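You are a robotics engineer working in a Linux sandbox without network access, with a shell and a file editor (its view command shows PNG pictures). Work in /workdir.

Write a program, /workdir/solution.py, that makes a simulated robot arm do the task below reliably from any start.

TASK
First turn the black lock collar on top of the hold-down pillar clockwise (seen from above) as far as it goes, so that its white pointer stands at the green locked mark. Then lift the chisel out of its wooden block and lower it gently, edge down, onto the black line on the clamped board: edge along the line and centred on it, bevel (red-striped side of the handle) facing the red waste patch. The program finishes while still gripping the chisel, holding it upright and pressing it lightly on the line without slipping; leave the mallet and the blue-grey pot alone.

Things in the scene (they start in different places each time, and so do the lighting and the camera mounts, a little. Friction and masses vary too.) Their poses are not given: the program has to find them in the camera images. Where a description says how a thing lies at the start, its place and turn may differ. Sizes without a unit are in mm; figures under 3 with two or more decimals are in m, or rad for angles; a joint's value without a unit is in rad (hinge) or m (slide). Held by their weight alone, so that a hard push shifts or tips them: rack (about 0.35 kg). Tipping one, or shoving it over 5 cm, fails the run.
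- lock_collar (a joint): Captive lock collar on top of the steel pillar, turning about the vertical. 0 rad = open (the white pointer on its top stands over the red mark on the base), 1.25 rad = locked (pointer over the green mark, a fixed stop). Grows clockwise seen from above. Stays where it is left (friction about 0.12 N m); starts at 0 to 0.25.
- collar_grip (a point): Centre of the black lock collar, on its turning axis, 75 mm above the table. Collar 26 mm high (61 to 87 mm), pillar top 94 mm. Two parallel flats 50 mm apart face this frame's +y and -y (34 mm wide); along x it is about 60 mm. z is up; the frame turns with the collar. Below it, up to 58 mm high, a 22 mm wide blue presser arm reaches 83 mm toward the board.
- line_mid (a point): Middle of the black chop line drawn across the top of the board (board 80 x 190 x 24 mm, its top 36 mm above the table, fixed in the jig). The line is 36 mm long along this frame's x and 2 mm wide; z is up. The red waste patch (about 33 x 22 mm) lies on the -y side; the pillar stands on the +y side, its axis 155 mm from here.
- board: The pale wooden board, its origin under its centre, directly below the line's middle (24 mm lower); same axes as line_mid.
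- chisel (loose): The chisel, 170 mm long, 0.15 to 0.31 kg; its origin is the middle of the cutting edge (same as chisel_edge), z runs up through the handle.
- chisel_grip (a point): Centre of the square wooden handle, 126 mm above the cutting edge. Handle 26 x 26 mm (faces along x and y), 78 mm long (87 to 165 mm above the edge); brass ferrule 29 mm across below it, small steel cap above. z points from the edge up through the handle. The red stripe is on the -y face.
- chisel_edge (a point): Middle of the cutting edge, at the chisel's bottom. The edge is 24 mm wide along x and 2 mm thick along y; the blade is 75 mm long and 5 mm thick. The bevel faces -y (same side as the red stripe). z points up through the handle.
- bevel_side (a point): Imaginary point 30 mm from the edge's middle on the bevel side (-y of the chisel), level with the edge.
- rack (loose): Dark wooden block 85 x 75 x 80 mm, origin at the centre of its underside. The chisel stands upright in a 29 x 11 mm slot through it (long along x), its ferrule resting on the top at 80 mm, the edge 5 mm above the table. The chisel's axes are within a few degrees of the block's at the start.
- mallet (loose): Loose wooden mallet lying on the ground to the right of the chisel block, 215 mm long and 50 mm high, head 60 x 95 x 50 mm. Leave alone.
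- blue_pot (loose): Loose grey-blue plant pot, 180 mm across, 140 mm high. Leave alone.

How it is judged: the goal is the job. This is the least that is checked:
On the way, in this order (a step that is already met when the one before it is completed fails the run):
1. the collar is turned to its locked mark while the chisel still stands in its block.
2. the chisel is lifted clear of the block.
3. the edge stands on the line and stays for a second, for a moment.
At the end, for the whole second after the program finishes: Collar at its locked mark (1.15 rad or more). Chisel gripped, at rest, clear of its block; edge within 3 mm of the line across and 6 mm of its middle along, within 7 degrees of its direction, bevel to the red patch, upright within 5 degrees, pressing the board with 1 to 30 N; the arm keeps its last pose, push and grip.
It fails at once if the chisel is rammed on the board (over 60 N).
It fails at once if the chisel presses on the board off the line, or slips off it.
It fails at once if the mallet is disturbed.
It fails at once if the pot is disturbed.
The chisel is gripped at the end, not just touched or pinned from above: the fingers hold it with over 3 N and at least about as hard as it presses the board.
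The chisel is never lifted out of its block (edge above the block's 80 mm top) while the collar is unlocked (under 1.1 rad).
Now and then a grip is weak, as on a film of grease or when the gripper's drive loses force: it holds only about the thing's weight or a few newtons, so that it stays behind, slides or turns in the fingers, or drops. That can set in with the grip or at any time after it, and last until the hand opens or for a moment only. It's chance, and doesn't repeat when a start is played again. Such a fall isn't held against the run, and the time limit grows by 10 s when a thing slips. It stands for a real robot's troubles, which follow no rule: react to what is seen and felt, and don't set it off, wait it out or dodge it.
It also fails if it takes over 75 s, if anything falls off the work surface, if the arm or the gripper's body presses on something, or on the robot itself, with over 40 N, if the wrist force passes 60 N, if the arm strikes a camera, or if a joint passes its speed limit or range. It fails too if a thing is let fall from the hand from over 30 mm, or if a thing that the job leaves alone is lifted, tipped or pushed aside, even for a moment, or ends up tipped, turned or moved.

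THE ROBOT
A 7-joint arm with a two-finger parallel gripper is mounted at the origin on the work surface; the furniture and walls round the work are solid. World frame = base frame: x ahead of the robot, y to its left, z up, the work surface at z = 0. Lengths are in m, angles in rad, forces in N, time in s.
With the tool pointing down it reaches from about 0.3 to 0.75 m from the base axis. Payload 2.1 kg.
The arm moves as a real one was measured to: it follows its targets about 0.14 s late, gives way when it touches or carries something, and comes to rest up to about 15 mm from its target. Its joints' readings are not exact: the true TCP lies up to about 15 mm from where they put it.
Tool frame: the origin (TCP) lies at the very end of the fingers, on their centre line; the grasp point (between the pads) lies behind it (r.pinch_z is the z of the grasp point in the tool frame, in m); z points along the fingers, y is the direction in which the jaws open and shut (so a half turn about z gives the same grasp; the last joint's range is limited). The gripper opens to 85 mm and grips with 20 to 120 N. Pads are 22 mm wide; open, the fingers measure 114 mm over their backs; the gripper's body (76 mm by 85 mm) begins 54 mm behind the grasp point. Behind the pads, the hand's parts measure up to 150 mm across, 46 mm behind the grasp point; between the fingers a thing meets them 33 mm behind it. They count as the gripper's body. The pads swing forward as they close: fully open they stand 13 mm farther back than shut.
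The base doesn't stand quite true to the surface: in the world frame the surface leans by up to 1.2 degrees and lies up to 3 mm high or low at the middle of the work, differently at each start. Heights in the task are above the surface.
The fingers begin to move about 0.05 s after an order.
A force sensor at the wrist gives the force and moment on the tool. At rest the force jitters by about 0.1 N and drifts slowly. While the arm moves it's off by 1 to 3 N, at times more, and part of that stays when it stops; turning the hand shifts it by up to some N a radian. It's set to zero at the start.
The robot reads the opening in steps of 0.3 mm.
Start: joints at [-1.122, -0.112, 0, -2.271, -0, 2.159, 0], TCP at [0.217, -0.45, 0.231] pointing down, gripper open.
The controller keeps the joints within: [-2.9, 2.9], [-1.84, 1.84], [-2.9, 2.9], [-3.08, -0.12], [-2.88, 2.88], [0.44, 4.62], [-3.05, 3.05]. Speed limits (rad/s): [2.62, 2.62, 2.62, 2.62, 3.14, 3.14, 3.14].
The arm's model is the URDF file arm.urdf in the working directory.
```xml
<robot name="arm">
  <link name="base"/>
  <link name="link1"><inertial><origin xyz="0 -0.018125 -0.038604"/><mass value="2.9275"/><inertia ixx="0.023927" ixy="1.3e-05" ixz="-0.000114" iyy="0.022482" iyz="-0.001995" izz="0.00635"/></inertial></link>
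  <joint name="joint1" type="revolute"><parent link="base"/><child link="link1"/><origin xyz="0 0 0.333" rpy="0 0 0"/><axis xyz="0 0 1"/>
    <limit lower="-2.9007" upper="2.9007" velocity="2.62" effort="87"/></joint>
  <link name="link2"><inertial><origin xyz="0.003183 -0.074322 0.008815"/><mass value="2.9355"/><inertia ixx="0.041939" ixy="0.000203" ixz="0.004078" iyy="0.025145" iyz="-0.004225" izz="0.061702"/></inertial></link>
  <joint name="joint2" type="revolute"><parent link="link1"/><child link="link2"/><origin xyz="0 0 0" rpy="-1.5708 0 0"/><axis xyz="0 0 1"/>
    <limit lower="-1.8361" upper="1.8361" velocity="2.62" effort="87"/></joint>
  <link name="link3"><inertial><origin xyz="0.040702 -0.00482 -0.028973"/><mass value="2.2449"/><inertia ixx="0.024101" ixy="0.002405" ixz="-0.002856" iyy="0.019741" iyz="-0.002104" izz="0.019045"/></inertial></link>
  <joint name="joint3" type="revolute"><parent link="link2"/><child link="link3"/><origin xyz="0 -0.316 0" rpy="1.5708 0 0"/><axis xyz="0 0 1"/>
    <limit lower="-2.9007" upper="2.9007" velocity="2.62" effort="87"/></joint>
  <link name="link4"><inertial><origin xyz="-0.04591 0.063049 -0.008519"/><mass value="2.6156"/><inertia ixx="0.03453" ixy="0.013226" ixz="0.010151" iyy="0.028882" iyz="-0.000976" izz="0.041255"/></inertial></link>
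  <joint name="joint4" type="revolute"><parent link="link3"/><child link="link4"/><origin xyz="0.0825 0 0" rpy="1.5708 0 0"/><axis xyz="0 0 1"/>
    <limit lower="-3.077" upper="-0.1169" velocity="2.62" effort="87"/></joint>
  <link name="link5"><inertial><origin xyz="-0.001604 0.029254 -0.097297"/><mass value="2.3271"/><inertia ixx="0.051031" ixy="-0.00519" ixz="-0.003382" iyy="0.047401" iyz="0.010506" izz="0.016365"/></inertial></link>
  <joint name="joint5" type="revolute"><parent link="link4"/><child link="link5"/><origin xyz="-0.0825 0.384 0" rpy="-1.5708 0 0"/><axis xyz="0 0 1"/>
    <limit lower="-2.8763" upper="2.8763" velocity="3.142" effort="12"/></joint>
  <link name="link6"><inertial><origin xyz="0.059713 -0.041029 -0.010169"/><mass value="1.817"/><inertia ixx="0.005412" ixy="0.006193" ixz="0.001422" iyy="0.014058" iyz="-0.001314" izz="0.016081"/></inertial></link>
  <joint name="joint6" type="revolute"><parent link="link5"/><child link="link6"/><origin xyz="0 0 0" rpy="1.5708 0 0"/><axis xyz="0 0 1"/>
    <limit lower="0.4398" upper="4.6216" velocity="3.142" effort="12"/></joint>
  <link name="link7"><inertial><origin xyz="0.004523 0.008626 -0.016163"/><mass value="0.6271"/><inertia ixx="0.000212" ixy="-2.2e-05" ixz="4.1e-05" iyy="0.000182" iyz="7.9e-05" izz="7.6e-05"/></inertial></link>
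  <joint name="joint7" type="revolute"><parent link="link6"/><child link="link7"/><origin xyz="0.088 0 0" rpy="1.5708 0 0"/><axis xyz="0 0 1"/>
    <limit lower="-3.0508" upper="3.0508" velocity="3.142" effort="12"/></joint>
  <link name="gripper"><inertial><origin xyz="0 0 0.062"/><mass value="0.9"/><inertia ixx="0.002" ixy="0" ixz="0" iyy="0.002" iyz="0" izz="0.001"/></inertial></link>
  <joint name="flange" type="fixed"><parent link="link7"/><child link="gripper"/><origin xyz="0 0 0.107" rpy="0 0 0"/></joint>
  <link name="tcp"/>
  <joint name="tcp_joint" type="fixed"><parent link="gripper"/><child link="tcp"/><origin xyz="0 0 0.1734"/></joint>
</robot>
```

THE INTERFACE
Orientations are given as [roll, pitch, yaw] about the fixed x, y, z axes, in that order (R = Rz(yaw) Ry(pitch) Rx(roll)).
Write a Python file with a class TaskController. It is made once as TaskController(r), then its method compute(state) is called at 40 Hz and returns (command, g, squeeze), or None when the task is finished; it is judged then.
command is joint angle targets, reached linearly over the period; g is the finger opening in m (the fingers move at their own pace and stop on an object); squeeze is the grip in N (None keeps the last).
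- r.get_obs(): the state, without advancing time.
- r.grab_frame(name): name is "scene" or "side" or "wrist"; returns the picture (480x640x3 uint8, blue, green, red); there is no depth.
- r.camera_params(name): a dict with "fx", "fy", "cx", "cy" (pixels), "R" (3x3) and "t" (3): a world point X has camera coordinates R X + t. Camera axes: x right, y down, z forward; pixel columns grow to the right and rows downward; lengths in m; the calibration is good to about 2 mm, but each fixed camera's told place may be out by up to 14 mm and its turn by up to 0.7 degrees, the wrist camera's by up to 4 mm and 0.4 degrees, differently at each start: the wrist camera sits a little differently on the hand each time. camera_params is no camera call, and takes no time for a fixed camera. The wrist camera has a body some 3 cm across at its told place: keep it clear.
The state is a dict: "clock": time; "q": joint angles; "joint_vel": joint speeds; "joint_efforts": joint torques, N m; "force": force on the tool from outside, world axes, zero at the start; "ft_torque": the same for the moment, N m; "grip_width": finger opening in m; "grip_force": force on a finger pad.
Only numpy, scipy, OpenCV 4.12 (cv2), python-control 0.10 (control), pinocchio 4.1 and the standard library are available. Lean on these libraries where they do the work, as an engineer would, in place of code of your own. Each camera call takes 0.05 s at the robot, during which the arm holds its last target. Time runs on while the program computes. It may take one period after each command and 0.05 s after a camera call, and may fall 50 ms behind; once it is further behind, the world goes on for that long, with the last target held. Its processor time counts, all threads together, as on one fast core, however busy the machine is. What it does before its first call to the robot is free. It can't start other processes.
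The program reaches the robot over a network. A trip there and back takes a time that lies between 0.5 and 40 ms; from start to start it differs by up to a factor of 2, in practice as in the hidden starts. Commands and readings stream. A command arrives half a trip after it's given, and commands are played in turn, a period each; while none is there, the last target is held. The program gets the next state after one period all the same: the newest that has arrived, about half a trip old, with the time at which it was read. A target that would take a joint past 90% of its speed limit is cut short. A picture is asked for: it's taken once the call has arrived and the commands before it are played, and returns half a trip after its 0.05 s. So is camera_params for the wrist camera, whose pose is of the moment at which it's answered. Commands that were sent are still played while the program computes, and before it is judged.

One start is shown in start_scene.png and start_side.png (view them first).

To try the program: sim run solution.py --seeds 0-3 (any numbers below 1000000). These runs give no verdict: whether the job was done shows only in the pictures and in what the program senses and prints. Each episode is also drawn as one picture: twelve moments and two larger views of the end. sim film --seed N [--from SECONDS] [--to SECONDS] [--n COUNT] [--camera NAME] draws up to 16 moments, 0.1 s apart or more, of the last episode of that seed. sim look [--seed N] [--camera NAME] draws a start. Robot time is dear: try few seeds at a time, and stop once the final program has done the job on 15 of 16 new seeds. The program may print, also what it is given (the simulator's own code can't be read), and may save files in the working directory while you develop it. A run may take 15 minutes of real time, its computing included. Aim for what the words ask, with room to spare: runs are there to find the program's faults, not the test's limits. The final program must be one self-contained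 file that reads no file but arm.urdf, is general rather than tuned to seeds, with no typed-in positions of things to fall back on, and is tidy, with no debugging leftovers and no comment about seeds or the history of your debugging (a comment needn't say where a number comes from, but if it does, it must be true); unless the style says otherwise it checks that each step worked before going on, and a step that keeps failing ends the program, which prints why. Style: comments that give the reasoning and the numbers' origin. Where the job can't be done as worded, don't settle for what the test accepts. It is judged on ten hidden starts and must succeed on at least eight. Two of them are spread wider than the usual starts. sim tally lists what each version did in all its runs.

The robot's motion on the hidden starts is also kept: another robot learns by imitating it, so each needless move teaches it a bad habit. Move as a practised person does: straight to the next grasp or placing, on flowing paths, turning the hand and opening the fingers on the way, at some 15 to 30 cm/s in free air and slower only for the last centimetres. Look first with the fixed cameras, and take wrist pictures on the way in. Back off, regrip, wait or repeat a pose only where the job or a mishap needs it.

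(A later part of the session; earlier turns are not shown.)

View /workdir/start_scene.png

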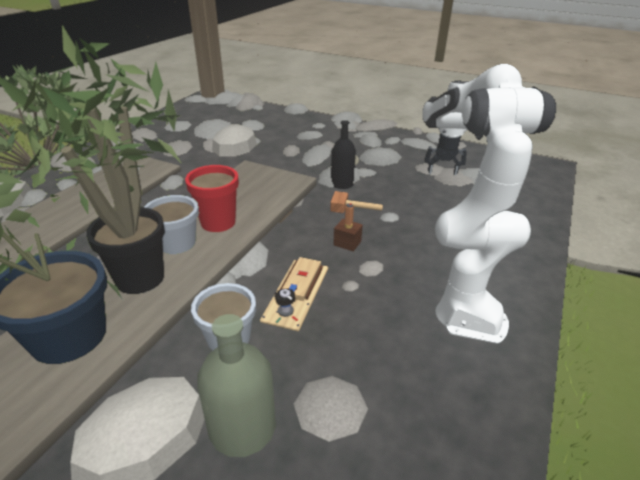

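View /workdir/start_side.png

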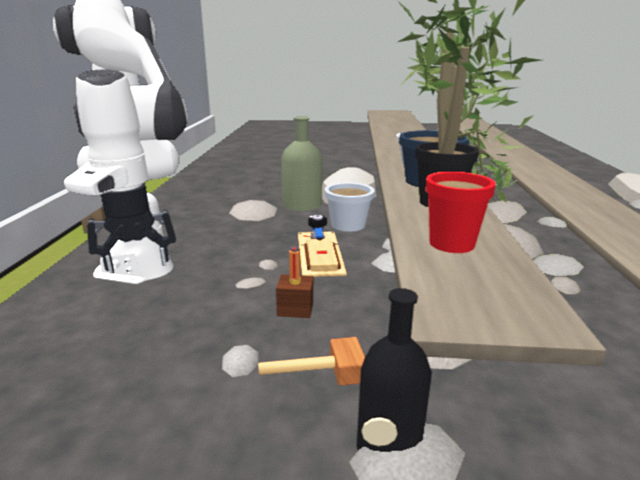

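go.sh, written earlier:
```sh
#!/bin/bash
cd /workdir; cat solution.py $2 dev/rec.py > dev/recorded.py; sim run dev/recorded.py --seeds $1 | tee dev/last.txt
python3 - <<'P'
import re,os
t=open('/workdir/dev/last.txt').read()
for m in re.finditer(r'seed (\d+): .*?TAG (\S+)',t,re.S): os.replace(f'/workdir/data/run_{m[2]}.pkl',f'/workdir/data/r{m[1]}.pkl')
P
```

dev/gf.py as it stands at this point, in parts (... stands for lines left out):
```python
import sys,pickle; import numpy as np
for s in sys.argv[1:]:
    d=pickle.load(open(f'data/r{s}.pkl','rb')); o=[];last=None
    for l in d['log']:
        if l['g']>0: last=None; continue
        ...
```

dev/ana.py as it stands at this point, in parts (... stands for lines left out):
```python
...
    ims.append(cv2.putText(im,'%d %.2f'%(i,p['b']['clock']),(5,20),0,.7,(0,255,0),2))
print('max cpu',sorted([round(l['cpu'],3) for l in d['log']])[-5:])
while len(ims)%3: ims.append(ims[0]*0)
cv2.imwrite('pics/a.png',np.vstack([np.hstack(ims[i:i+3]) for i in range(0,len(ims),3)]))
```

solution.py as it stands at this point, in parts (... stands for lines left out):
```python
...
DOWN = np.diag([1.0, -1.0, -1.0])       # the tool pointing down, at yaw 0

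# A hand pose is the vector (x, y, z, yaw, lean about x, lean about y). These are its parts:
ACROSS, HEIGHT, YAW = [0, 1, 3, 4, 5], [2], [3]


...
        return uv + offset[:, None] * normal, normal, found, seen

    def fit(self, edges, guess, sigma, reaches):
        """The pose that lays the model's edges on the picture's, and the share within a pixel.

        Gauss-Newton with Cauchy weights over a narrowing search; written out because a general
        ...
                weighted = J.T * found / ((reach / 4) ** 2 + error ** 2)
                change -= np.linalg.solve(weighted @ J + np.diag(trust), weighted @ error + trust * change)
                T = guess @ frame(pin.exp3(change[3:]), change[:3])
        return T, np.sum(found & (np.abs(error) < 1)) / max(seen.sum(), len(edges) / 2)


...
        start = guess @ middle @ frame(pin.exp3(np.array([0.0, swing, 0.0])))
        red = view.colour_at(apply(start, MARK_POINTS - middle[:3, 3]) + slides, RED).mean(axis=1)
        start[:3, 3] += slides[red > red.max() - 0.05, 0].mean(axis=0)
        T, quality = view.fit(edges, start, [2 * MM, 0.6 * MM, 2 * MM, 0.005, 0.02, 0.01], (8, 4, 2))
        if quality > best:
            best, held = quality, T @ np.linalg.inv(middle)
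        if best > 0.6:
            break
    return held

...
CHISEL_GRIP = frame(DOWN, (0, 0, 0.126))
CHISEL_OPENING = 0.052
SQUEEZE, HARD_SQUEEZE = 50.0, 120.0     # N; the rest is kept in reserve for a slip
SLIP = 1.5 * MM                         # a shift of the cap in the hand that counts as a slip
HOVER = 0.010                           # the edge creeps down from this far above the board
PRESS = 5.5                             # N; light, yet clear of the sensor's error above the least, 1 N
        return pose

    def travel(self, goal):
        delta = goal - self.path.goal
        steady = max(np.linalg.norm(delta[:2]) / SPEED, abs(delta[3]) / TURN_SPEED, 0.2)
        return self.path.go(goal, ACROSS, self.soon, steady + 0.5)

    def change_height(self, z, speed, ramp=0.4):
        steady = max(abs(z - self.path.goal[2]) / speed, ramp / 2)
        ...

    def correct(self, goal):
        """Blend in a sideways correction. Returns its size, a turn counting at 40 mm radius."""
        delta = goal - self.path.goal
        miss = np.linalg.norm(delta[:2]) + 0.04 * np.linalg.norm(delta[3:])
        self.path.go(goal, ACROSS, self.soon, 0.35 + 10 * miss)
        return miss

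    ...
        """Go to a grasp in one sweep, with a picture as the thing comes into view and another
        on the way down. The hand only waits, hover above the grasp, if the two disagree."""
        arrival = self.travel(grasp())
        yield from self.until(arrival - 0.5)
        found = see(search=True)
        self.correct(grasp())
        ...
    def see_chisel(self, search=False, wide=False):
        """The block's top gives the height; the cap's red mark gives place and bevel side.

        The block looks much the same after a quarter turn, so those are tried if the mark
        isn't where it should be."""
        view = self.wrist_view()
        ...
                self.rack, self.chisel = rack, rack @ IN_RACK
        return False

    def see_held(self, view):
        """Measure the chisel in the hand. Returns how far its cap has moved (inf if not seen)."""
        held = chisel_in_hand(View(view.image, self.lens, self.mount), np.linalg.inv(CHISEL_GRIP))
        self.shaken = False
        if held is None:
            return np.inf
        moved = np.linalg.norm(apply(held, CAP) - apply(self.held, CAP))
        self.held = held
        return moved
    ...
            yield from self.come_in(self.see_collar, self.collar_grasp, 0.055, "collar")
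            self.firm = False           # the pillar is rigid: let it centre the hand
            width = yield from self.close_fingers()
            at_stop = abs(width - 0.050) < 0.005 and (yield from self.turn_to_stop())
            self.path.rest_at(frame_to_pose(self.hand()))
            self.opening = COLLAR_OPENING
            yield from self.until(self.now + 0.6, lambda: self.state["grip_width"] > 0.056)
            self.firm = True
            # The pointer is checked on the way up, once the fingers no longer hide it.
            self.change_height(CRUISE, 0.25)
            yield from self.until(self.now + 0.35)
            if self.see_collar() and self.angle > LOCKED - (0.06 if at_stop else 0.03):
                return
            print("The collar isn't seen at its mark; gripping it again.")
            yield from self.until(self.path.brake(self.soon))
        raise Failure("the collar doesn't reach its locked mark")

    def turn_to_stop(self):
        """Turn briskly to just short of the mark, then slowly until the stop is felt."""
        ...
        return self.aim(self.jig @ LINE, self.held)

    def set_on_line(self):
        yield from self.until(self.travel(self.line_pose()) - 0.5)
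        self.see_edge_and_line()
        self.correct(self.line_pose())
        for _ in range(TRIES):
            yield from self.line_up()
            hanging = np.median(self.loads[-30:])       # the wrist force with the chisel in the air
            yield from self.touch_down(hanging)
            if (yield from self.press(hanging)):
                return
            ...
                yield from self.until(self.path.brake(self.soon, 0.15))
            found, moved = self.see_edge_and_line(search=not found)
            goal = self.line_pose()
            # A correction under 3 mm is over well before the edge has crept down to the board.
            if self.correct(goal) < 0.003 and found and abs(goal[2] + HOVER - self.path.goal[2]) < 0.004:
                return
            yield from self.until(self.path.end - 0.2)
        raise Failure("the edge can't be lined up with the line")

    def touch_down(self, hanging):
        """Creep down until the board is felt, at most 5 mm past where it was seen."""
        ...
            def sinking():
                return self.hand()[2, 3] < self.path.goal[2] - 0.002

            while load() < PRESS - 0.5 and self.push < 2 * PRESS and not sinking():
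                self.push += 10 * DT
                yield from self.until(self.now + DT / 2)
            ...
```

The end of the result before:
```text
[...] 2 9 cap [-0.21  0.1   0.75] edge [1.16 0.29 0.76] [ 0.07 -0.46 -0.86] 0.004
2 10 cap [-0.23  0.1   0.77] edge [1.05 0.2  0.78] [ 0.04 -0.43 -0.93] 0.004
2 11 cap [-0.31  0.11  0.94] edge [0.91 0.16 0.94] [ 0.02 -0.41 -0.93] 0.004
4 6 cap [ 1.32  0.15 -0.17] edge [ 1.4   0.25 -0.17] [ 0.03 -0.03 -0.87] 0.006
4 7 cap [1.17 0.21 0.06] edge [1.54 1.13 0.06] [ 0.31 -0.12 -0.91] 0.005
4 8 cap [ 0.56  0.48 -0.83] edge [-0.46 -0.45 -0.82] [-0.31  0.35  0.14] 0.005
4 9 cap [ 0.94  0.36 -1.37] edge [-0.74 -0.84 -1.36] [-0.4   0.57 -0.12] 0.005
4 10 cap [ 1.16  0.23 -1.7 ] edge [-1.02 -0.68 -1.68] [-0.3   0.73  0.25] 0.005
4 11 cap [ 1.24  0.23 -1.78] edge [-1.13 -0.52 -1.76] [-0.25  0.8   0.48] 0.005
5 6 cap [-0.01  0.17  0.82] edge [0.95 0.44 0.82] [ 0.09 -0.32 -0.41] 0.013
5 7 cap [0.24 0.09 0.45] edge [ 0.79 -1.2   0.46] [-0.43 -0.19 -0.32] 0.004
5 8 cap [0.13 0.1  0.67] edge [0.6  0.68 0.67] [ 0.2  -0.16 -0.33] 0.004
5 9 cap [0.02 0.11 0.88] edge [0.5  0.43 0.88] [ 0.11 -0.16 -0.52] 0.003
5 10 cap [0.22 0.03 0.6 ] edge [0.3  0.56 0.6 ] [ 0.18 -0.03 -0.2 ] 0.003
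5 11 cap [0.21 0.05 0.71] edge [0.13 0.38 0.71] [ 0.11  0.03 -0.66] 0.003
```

```bash
cd /workdir; python3 - <<'E'
s=open('solution.py').read()
s=s.replace('''        """Measure the chisel in the hand. Returns how far its cap has moved (inf if not seen)."""
        held = chisel_in_hand(View(view.image, self.lens, self.mount), np.linalg.inv(CHISEL_GRIP))
''','''        """Measure the chisel in the hand. Returns how many pixels its cap has moved (inf if unseen)."""
        view = View(view.image, self.lens, self.mount)
        held = chisel_in_hand(view, np.linalg.inv(CHISEL_GRIP))
''')
s=s.replace("moved = np.linalg.norm(apply(held, CAP) - apply(self.held, CAP))","moved = np.linalg.norm(view.project(apply(held, CAP)) - view.project(apply(self.held, CAP)))")
s=s.replace("SLIP = 1.5 * MM                         # a shift of the cap in the hand that counts as a slip","SLIP = 3.0                              # pixels that the cap moves when the handle slides 1.5 mm")
s=s.replace("2 * MM, 0.005, 0.02, 0.01]","2 * MM, 0.003, 0.02, 0.01]")
open('solution.py','w').write(s)
E
cat > dev/summ.py <<'E'
import sys,pickle; sys.path.insert(0,'.'); from solution import *
np.set_printoptions(precision=1,suppress=True,linewidth=200); arm=Arm(); crops=[]
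for s in sys.argv[1:]:
    d=pickle.load(open(f'data/r{s}.pkl','rb')); L=d['log']; st=L[-1]['st']
    if d['held'] is None: print(s,'no held',len(d['pics']))
    else:
        e=np.linalg.inv(d['jig']@LINE)@arm.hand(st['q'])@d['held']; pre=[l['st']['force'][2] for l in L if 'touch_down' in l['ph']]
        print(s,'T %.1f'%st['clock'],'pics',len(d['pics']),'edge',e[:3,3]*1e3,np.degrees(pin.log3(e[:3,:3])),'press %.1f push %.1f'%(st['force'][2]-np.median(pre or [0]),L[-1]['push']),'gf %.0f'%st['grip_force'],'creep %.2f'%(len(pre)*DT),'minq',[round(float(f['q']),2) for f in d['fits'] if f['q']<.68],'rack yaw %.0f'%np.degrees(yaw_of(d['rack'])))
    crops.append(cv2.putText(cv2.resize(d['pics'][-1]['im'][160:300,220:340],None,fx=2,fy=2,interpolation=cv2.INTER_CUBIC),s,(5,20),0,.7,(255,0,0),2))
while len(crops)%8: crops.append(crops[0]*0)
cv2.imwrite('pics/ends.png',np.vstack([np.hstack(crops[i:i+8]) for i in range(0,len(crops),8)]))
E
dev/go.sh 6-11 | grep -v -e TAG -e drawn -e printed; python3 dev/summ.py 6 7 8 9 10 11; python3 dev/gf.py 6 7 8 9 10 11
```

View /workdir/pics/ends.png

```text
seed 6: ran (15.67 s, 0.23 s of it while the program computed)
  peaks (forces smoothed over 0.04 s; joint_speed as a share of its limit): {'wrist_N': 13.18, 'joint_speed': 0.39}
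    Done: the collar is locked and the chisel stands on the line.
seed 7: ran (17.77 s, 0.23 s of it while the program computed)
  peaks (forces smoothed over 0.04 s; joint_speed as a share of its limit): {'wrist_N': 10.16, 'joint_speed': 0.35}
    Done: the collar is locked and the chisel stands on the line.
seed 8: ran (16.6 s, 0.23 s of it while the program computed)
  peaks (forces smoothed over 0.04 s; joint_speed as a share of its limit): {'wrist_N': 15.31, 'joint_speed': 0.35}
    Done: the collar is locked and the chisel stands on the line.
seed 9: ran (15.6 s, 0.23 s of it while the program computed)
  peaks (forces smoothed over 0.04 s; joint_speed as a share of its limit): {'wrist_N': 15.73, 'joint_speed': 0.35}
    Done: the collar is locked and the chisel stands on the line.
seed 10: ran (15.86 s, 0.23 s of it while the program computed)
  peaks (forces smoothed over 0.04 s; joint_speed as a share of its limit): {'wrist_N': 13.23, 'joint_speed': 0.35}
    Done: the collar is locked and the chisel stands on the line.
seed 11: ran (17.29 s, 0.23 s of it while the program computed)
  peaks (forces smoothed over 0.04 s; joint_speed as a share of its limit): {'wrist_N': 14.85, 'joint_speed': 0.48}
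    Done: the collar is locked and the chisel stands on the line.
6 run
6 T 14.3 pics 11 edge [ 0.8 -0.6  0.9] [-0.1 -0.3 -0.5] press 5.9 push 6.0 gf 50 creep 0.68 minq [0.59, 0.59, 0.52, 0.36, 0.43, 0.21, 0.24, 0.59, 0.59, 0.52, 0.36, 0.38, 0.26, 0.24] rack yaw 17
7 T 16.4 pics 11 edge [ 0.9 -0.5  0.3] [-0.8  0.7 -0.3] press 3.9 push 1.5 gf 50 creep 0.75 minq [0.6, 0.6] rack yaw 17
8 T 15.2 pics 11 edge [ 1.1 -0.7  0.5] [-0.1 -0.5 -0.5] press 5.9 push 5.8 gf 50 creep 0.68 minq [0.59, 0.59, 0.52, 0.28, 0.47, 0.21, 0.26, 0.59, 0.5, 0.52, 0.24, 0.5, 0.1, 0.28] rack yaw -29
9 T 14.2 pics 11 edge [ 0.7 -0.2  0.3] [-0.6  0.2  0.2] press 6.1 push 6.0 gf 50 creep 0.78 minq [0.59, 0.59, 0.5, 0.24, 0.5, 0.22, 0.28, 0.59, 0.59, 0.5, 0.24, 0.5, 0.22, 0.26] rack yaw -45
10 T 14.5 pics 11 edge [ 1.1 -0.6  0.7] [-0.1 -0.5 -0.3] press 5.8 push 5.8 gf 50 creep 0.73 minq [0.0, 0.17, 0.25, 0.0, 0.59, 0.59, 0.52, 0.28, 0.36, 0.26, 0.26, 0.59, 0.59, 0.52, 0.22, 0.4, 0.24, 0.28] rack yaw -18
11 T 15.9 pics 12 edge [0.6 0.1 0.6] [-0.1  0.2 -0.1] press 5.5 push 5.5 gf 50 creep 0.65 minq [0.62, 0.65, 0.46, 0.6, 0.0, 0.6, 0.04, 0.65, 0.04, 0.59, 0.52, 0.52, 0.34, 0.34, 0.21, 0.24, 0.59, 0.5, 0.52, 0.4, 0.45, 0.28, 0.24] rack yaw 53
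6 4.57:52.5/6 4.59:49.2/42 4.62:49.0/58 9.44:25.6/49
7 5.19:49.2/43 5.22:49.0/57 11.14:25.6/50
8 4.59:52.5/13 4.62:49.2/41 4.64:49.0/58 9.99:27.5/1 10.02:25.6/49
9 4.32:52.8/13 4.34:49.2/41 4.37:49.0/59 9.29:25.6/49
10 4.66:49.2/45 4.68:49.0/58 9.73:25.6/49
11 4.53:52.5/7 4.56:49.2/43 4.58:49.0/58 10.11:27.5/1 10.13:25.6/49
```

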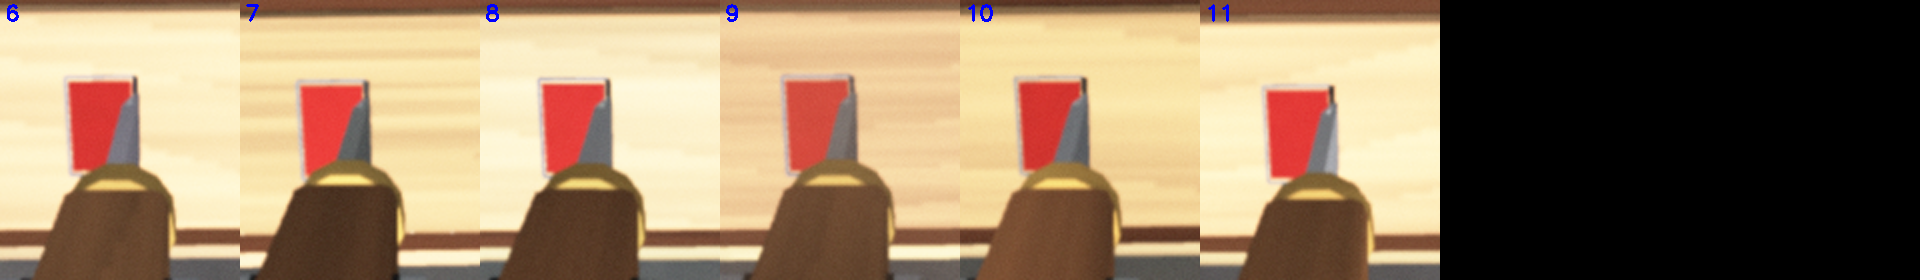

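```bash
cd /workdir; python3 dev/ana.py 11 | head -16; cp pics/a.png pics/a11.png; python3 dev/ana.py 10 | head -10; python3 - <<'E'
import cv2,numpy as np
a=cv2.imread('pics/a11.png'); b=cv2.imread('pics/a.png'); cv2.imwrite('pics/a.png',np.vstack([a[480:960],b[480:960]]))
E
cat > dev/spd.py <<'E'
import sys,pickle; sys.path.insert(0,'.'); from solution import *
arm=Arm(); ims=[]
for s in sys.argv[1:]:
    d=pickle.load(open(f'data/r{s}.pkl','rb')); L=d['log']; t=np.array([l['st']['clock'] for l in L]); im=np.full((300,1800,3),255,np.uint8); k=1780/max(t[-1],17)
    V=np.array([arm.jacobian(l['st']['q'],arm.tcp)@l['st']['joint_vel'] for l in L]); z=np.array([arm.hand(l['st']['q'])[2,3] for l in L])
    for y in (0,.1,.2,.3): cv2.line(im,(0,int(280-700*y)),(1800,int(280-700*y)),(220,220,220))
    for x in range(int(t[-1])+1): cv2.putText(im,str(x),(int(x*k),297),0,.4,(0,0,0))
    for y,c in ((np.linalg.norm(V[:,:3],axis=1),(255,0,0)),(abs(V[:,5])/10,(0,160,0)),(z,(0,0,255)),(np.array([l['st']['grip_width'] for l in L]),(0,0,0)),(np.array([l['st']['force'][2] for l in L])/100+.3,(200,0,200))): cv2.polylines(im,[np.c_[t*k,280-700*y].astype(np.int32)],False,c,1,cv2.LINE_AA)
    for p in d['pics']: cv2.circle(im,(int(p['a']['clock']*k),8),3,(0,0,0),-1)
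    ims.append(im)
cv2.imwrite('pics/spd.png',np.vstack(ims))
E
python3 dev/spd.py 7 9 11
```

View /workdir/pics/a.png

View /workdir/pics/spd.png

```text
0 0.38 44 q 1.00 [ 3.08 -1.15  1.25] [ 0.24 -0.02  0.11]
1 2.91 120 q 0.73 [513.99 -11.11  -1.56] [ -0.09  -1.05 -13.96]
2 3.61 120 q 0.97 [512.88 -10.59  -3.06] [ -0.41  -1.03 -14.44]
3 6.66 120 q 0.62 [513.01 -10.21   0.53] [ -0.17  -1.1  -14.29]
4 8.46 48 q 0.65 [ 581.88 -331.09    1.09] [ 0.18 -0.09 53.86]
4 8.46 24 q 0.46 [ 583.01 -331.22    6.13] [ 0.18 -0.08 50.19]
4 8.46 48 q 0.60 [ 577.7  -331.71   36.52] [ -0.08  -0.16 142.42]
4 8.46 24 q 0.00 [ 577.7  -331.72   41.52] [ -0.08  -0.16 142.42]
4 8.46 48 q 0.60 [ 577.7  -331.71   36.52] [  0.13  -0.06 -37.58]
4 8.46 24 q 0.04 [ 578.24 -331.01   41.53] [  0.13  -0.06 -37.67]
4 8.46 48 q 0.65 [ 581.88 -331.09    1.09] [   0.1     0.21 -126.14]
4 8.46 24 q 0.04 [ 583.53 -328.85    6.1 ] [   0.1     0.21 -126.35]
5 8.86 48 q 0.85 [ 581.1  -329.81    1.31] [-0.06 -0.05 53.18]
5 8.86 24 q 1.00 [ 580.32 -328.61    6.29] [-0.06 -0.05 53.09]
6 10.26 58 q 0.59 [  0.31  -0.34 -20.16] [180.    -0.13  -0.5 ]
6 10.26 58 q 0.52 [ -0.69  -0.41 -20.69] [179.94  -0.36   1.31]
0 0.38 44 q 1.00 [2.25 2.57 1.64] [-0.11 -0.06 -0.08]
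1 3.02 120 q 0.93 [539.4   -0.15   3.01] [ -0.04   0.5  -10.31]
2 3.71 120 q 0.98 [539.68   0.63   0.79] [  0.03   0.58 -10.33]
3 6.73 120 q 0.80 [539.21   0.89   1.8 ] [  0.13   0.61 -10.27]
4 8.06 48 q 0.93 [ 440.22 -172.49    2.96] [ -0.23   0.25 -18.02]
4 8.06 24 q 0.00 [ 440.25 -172.47    7.96] [ -0.23   0.25 -18.02]
4 8.06 48 q 0.69 [ 437.17 -185.99  -34.26] [ 0.13 -0.18 71.97]
4 8.06 24 q 0.17 [ 434.87 -185.28  -29.28] [ 0.13 -0.18 71.88]
4 8.06 48 q 0.69 [ 437.17 -185.99  -34.26] [   0.19    0.15 -108.03]
4 8.06 24 q 0.25 [ 438.71 -185.37  -29.25] [   0.19    0.15 -108.9 ]
```

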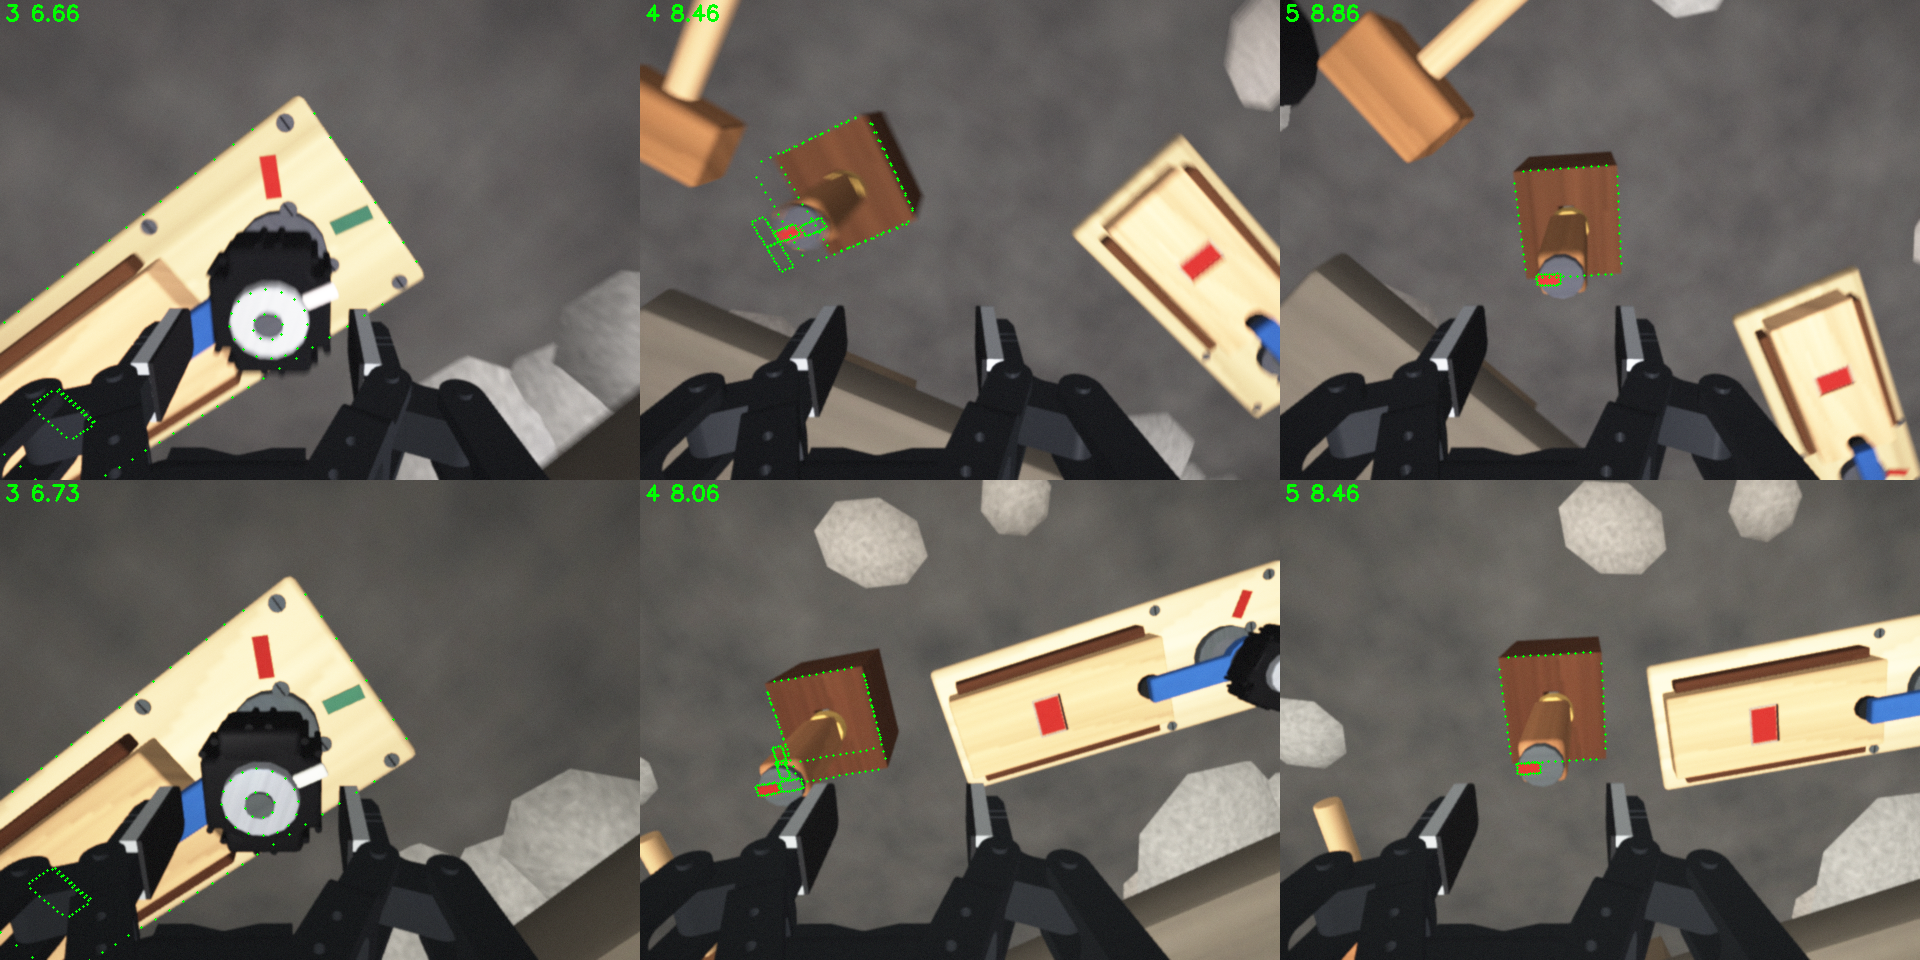

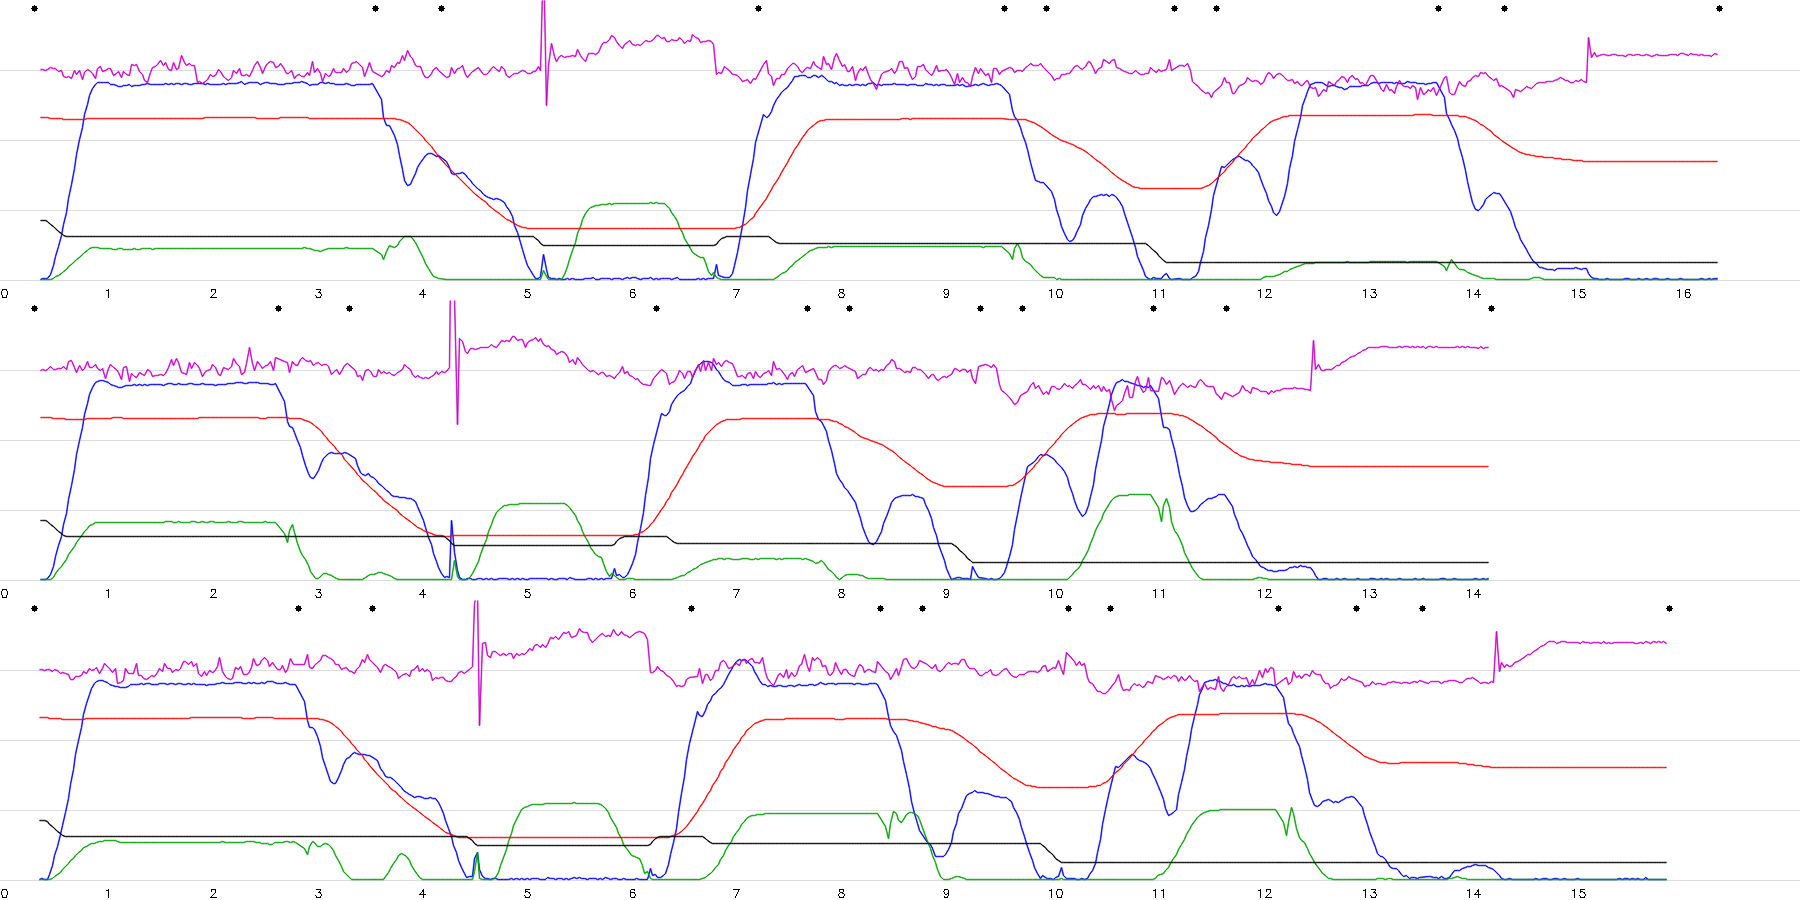

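```bash
cd /workdir; python3 - <<'E'
s=open('solution.py').read()
def rep(a,b):
    global s
    assert s.count(a)==1,(s.count(a),a); s=s.replace(a,b)
rep("ACROSS, HEIGHT, YAW = [0, 1, 3, 4, 5], [2], [3]","PLACE, HEIGHT, YAW, LEAN = [0, 1], [2], [3], [4, 5]\nACROSS = PLACE + YAW + LEAN")
rep('''        delta = goal - self.path.goal
        steady = max(np.linalg.norm(delta[:2]) / SPEED, abs(delta[3]) / TURN_SPEED, 0.2)
        return self.path.go(goal, ACROSS, self.soon, steady + 0.5)
''','''        """Move across, turning on the way. The turn ends first, or it would blur the pictures."""
        delta = goal - self.path.goal
        steady = max(np.linalg.norm(delta[:2]) / SPEED, abs(delta[3]) / TURN_SPEED + 0.15, 0.4)
        self.path.go(goal, YAW + LEAN, self.soon, steady + 0.25, 0.4)
        return self.path.go(goal, PLACE, self.soon, steady + 0.5)
''')
rep("0.28, 1.3  ","0.28, 1.6  ")
rep("self.until(arrival - 0.5)","self.until(arrival - 0.42)")
rep("self.line_pose()) - 0.5)","self.line_pose()) - 0.42)")
rep("and the share within a pixel.","and the share within 1.5 pixels.")
rep("(np.abs(error) < 1)) / max(seen.sum(), len(edges) / 2)","(np.abs(error) < 1.5)) / max(seen.sum(), len(edges) / 3)")
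rep("        if best > 0.6:\n","        if best > 0.55:                             # the blade only shows against the board\n")
a=s.index("        The block looks much the same"); b=s.index("    def see_held")
s=s[:a]+'''        The fixed cameras can be a quarter or a half turn out. The block's unequal sides settle
        the one, the mark the other."""
        view = self.wrist_view()
        guess = view.search(RACK_FACES, self.rack, wide) if search else self.rack
        sigma = [0.01] * 3 + [0.008, 0.008, 0.08]
        rack, quality = max((view.fit(RACK_EDGES, guess @ frame(rot_z(turn)), sigma, (14, 8, 4, 2))
                             for turn in (0, np.pi / 2)), key=lambda fit: fit[1])
        if quality < 0.65:
            return False
        self.rack, self.chisel = rack, rack @ IN_RACK
        sigma = [3 * MM, 3 * MM, 0.5 * MM, 1e-4, 1e-4, 0.08]       # the play in the slot
        for turn in (0, np.pi):
            turned = rack @ frame(rot_z(turn))
            chisel, quality = view.fit(MARK_EDGES, turned @ IN_RACK, sigma, (10, 4, 2))
            if quality > 0.6:
                self.rack, self.chisel = turned, chisel
                return True
        return False

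'''+s[b:]
rep('''            # The pointer is checked on the way up, once the fingers no longer hide it.
            self.change_height(CRUISE, 0.25)
            yield from self.until(self.now + 0.35)
            if self.see_collar() and self.angle > LOCKED - (0.06 if at_stop else 0.03):
                return
''','''            # The pointer is checked on the way up; 0.4 s in, the fingertips clear the pillar.
            self.change_height(CRUISE, 0.25)
            start = self.now
            yield from self.until(start + 0.22)
            seen = self.see_collar()
            yield from self.until(start + 0.4)
            if seen and self.angle > LOCKED - (0.06 if at_stop else 0.03):
                return
''')
rep("A correction under 3 mm","A correction under 5 mm")
rep("self.correct(goal) < 0.003","self.correct(goal) < 0.005")
rep("while load() < PRESS - 0.5 and self.push < 2 * PRESS and not sinking():","# The joints' friction may take up part of the push, so more is added if it is missed.\n            while self.push < (2 * PRESS if load() < PRESS - 1 else PRESS) and not sinking():")
open('solution.py','w').write(s)
E
cat > dev/inject.py <<'E'

# ---- test only: open the fingers for a few periods in a chosen phase
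_Plain = TaskController
_PLAN = {'0.458391': ('draw_out', 13, 3, .0275), '0.485184': ('set_on_line/until', 20, 3, .0275), '0.438741': ('press', 20, 4, .0275),
         '0.457123': ('turn_to_stop', 20, 60, .064), '0.492824': ('draw_out', 1, 22, .028), '0.464757': ('line_up', 8, 3, .0275)}
class TaskController(_Plain):
    n_in = 0; left = 0
    def compute(s, st):
        out = super().compute(st)
        if out is None: return None
        g = s.script; names = []
        while g is not None and hasattr(g, 'gi_code'): names.append(g.gi_code.co_name); g = g.gi_yieldfrom
        ph, at, n, w = _PLAN[s.tag]
        if ph in '/'.join(names):
            s.n_in += 1
            if s.n_in == at: s.left = n; print('INJECT', ph, round(s.now, 2))
        if s.left > 0:
            s.left -= 1
            return out[0], max(w, out[1]), out[2]
        return out
E
for s in 3 5 9 10 6 8; do dev/go.sh $s dev/inject.py | grep -v -e TAG -e drawn -e printed -e '1 run'; done; python3 dev/summ.py 3 5 9 10 6 8; python3 dev/gf.py 3 5 9 10 6 8; python3 dev/spd.py 3 5 9 10 6 8
```

View /workdir/pics/spd.png

View /workdir/pics/ends.png

```text
seed 3: ran (18.97 s, 0.23 s of it while the program computed)
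  peaks (forces smoothed over 0.04 s; joint_speed as a share of its limit): {'wrist_N': 16.34, 'joint_speed': 0.37}
    INJECT draw_out 10.46
    The grip on the chisel doesn't hold; gripping again.
    Done: the collar is locked and the chisel stands on the line.
seed 5: ran (16.89 s, 0.23 s of it while the program computed)
  peaks (forces smoothed over 0.04 s; joint_speed as a share of its limit): {'wrist_N': 15.22, 'joint_speed': 0.35}
    INJECT set_on_line/until 11.71
    Done: the collar is locked and the chisel stands on the line.
seed 9: ran (18.96 s, 0.24 s of it while the program computed)
  peaks (forces smoothed over 0.04 s; joint_speed as a share of its limit): {'wrist_N': 17.39, 'joint_speed': 0.35}
    INJECT press 13.15
    The handle slid in the fingers; gripping it anew on the board.
    The handle slid in the fingers; gripping it anew on the board.
    Done: the collar is locked and the chisel stands on the line.
seed 10: ran (20.54 s, 0.23 s of it while the program computed)
  peaks (forces smoothed over 0.04 s; joint_speed as a share of its limit): {'wrist_N': 13.59, 'joint_speed': 0.5}
    INJECT turn_to_stop 5.31
    The collar isn't seen at its mark; gripping it again.
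    Done: the collar is locked and the chisel stands on the line.
seed 6: ran (17.8 s, 0.23 s of it while the program computed)
  peaks (forces smoothed over 0.04 s; joint_speed as a share of its limit): {'wrist_N': 13.18, 'joint_speed': 0.41}
    INJECT draw_out 9.69
    The grip on the chisel doesn't hold; gripping again.
    Done: the collar is locked and the chisel stands on the line.
seed 8: ran (17.1 s, 0.23 s of it while the program computed)
  peaks (forces smoothed over 0.04 s; joint_speed as a share of its limit): {'wrist_N': 14.71, 'joint_speed': 0.35}
    INJECT line_up 12.5
    Done: the collar is locked and the chisel stands on the line.
3 T 17.6 pics 14 edge [1.2 0.1 0.6] [0.1 0.1 0. ] press 5.7 push 5.5 gf 50 creep 0.73 minq [0.46, 0.67, 0.64, 0.64, 0.64, 0.67, 0.64] rack yaw 17
5 T 15.5 pics 11 edge [-0.2 -0.9  0.4] [-0.2  0.2 -0. ] press 5.5 push 5.5 gf 119 creep 0.80 minq [0.31, 0.59, 0.62] rack yaw -23
9 T 17.6 pics 15 edge [ 1.1 -1.2  0.2] [-0.2 -0.1  0.5] press 5.4 push 7.2 gf 50 creep 0.78 minq [0.62, 0.59, 0.59] rack yaw -45
10 T 19.2 pics 14 edge [ 0.7 -1.   0.7] [-0.4 -0.3 -0.3] press 5.8 push 6.0 gf 47 creep 0.75 minq [0.0, 0.0, 0.59, 0.59] rack yaw -18
6 T 16.4 pics 13 edge [ 1.  -0.8  0.7] [-0.4 -0.1 -0.5] press 5.5 push 5.5 gf 50 creep 0.73 minq [0.52, 0.59, 0.59, 0.59, 0.6] rack yaw 17
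8 T 15.7 pics 12 edge [ 0.3 -0.1  1.2] [0.  0.1 0.1] press 5.6 push 5.5 gf 119 creep 0.68 minq [0.65, 0.6, 0.6] rack yaw -29
3 4.71:52.5/1 4.73:49.2/42 4.76:49.0/59 10.03:25.6/49 10.66:25.0/10 10.68:22.3/61 10.71:19.8/118 10.76:19.2/118 12.46:31.4/2 12.48:27.5/0 12.51:25.6/50
5 4.73:49.2/42 4.76:49.0/58 10.38:25.6/49 11.86:25.0/11 11.88:22.0/43 11.91:19.2/96 11.93:17.9/118
9 4.38:52.8/14 4.40:49.2/40 4.42:49.0/60 9.35:25.6/49 14.18:25.6/49 14.58:25.6/29 14.61:25.9/21 14.73:25.9/16 15.66:25.6/49
10 4.73:49.2/44 4.76:49.0/58 6.81:64.1/2 6.88:61.6/6 6.91:58.6/39 6.93:58.3/48 9.81:49.2/44 9.83:49.0/55 14.26:27.5/1 14.28:25.6/49
6 4.64:52.5/8 4.67:49.2/42 4.69:49.0/58 9.57:25.6/49 10.38:25.6/19 10.40:24.8/118 11.47:25.6/49
8 4.67:52.5/14 4.69:49.2/41 4.72:49.0/57 10.09:25.6/49 12.65:25.0/13 12.68:22.6/69 12.70:20.4/122
```

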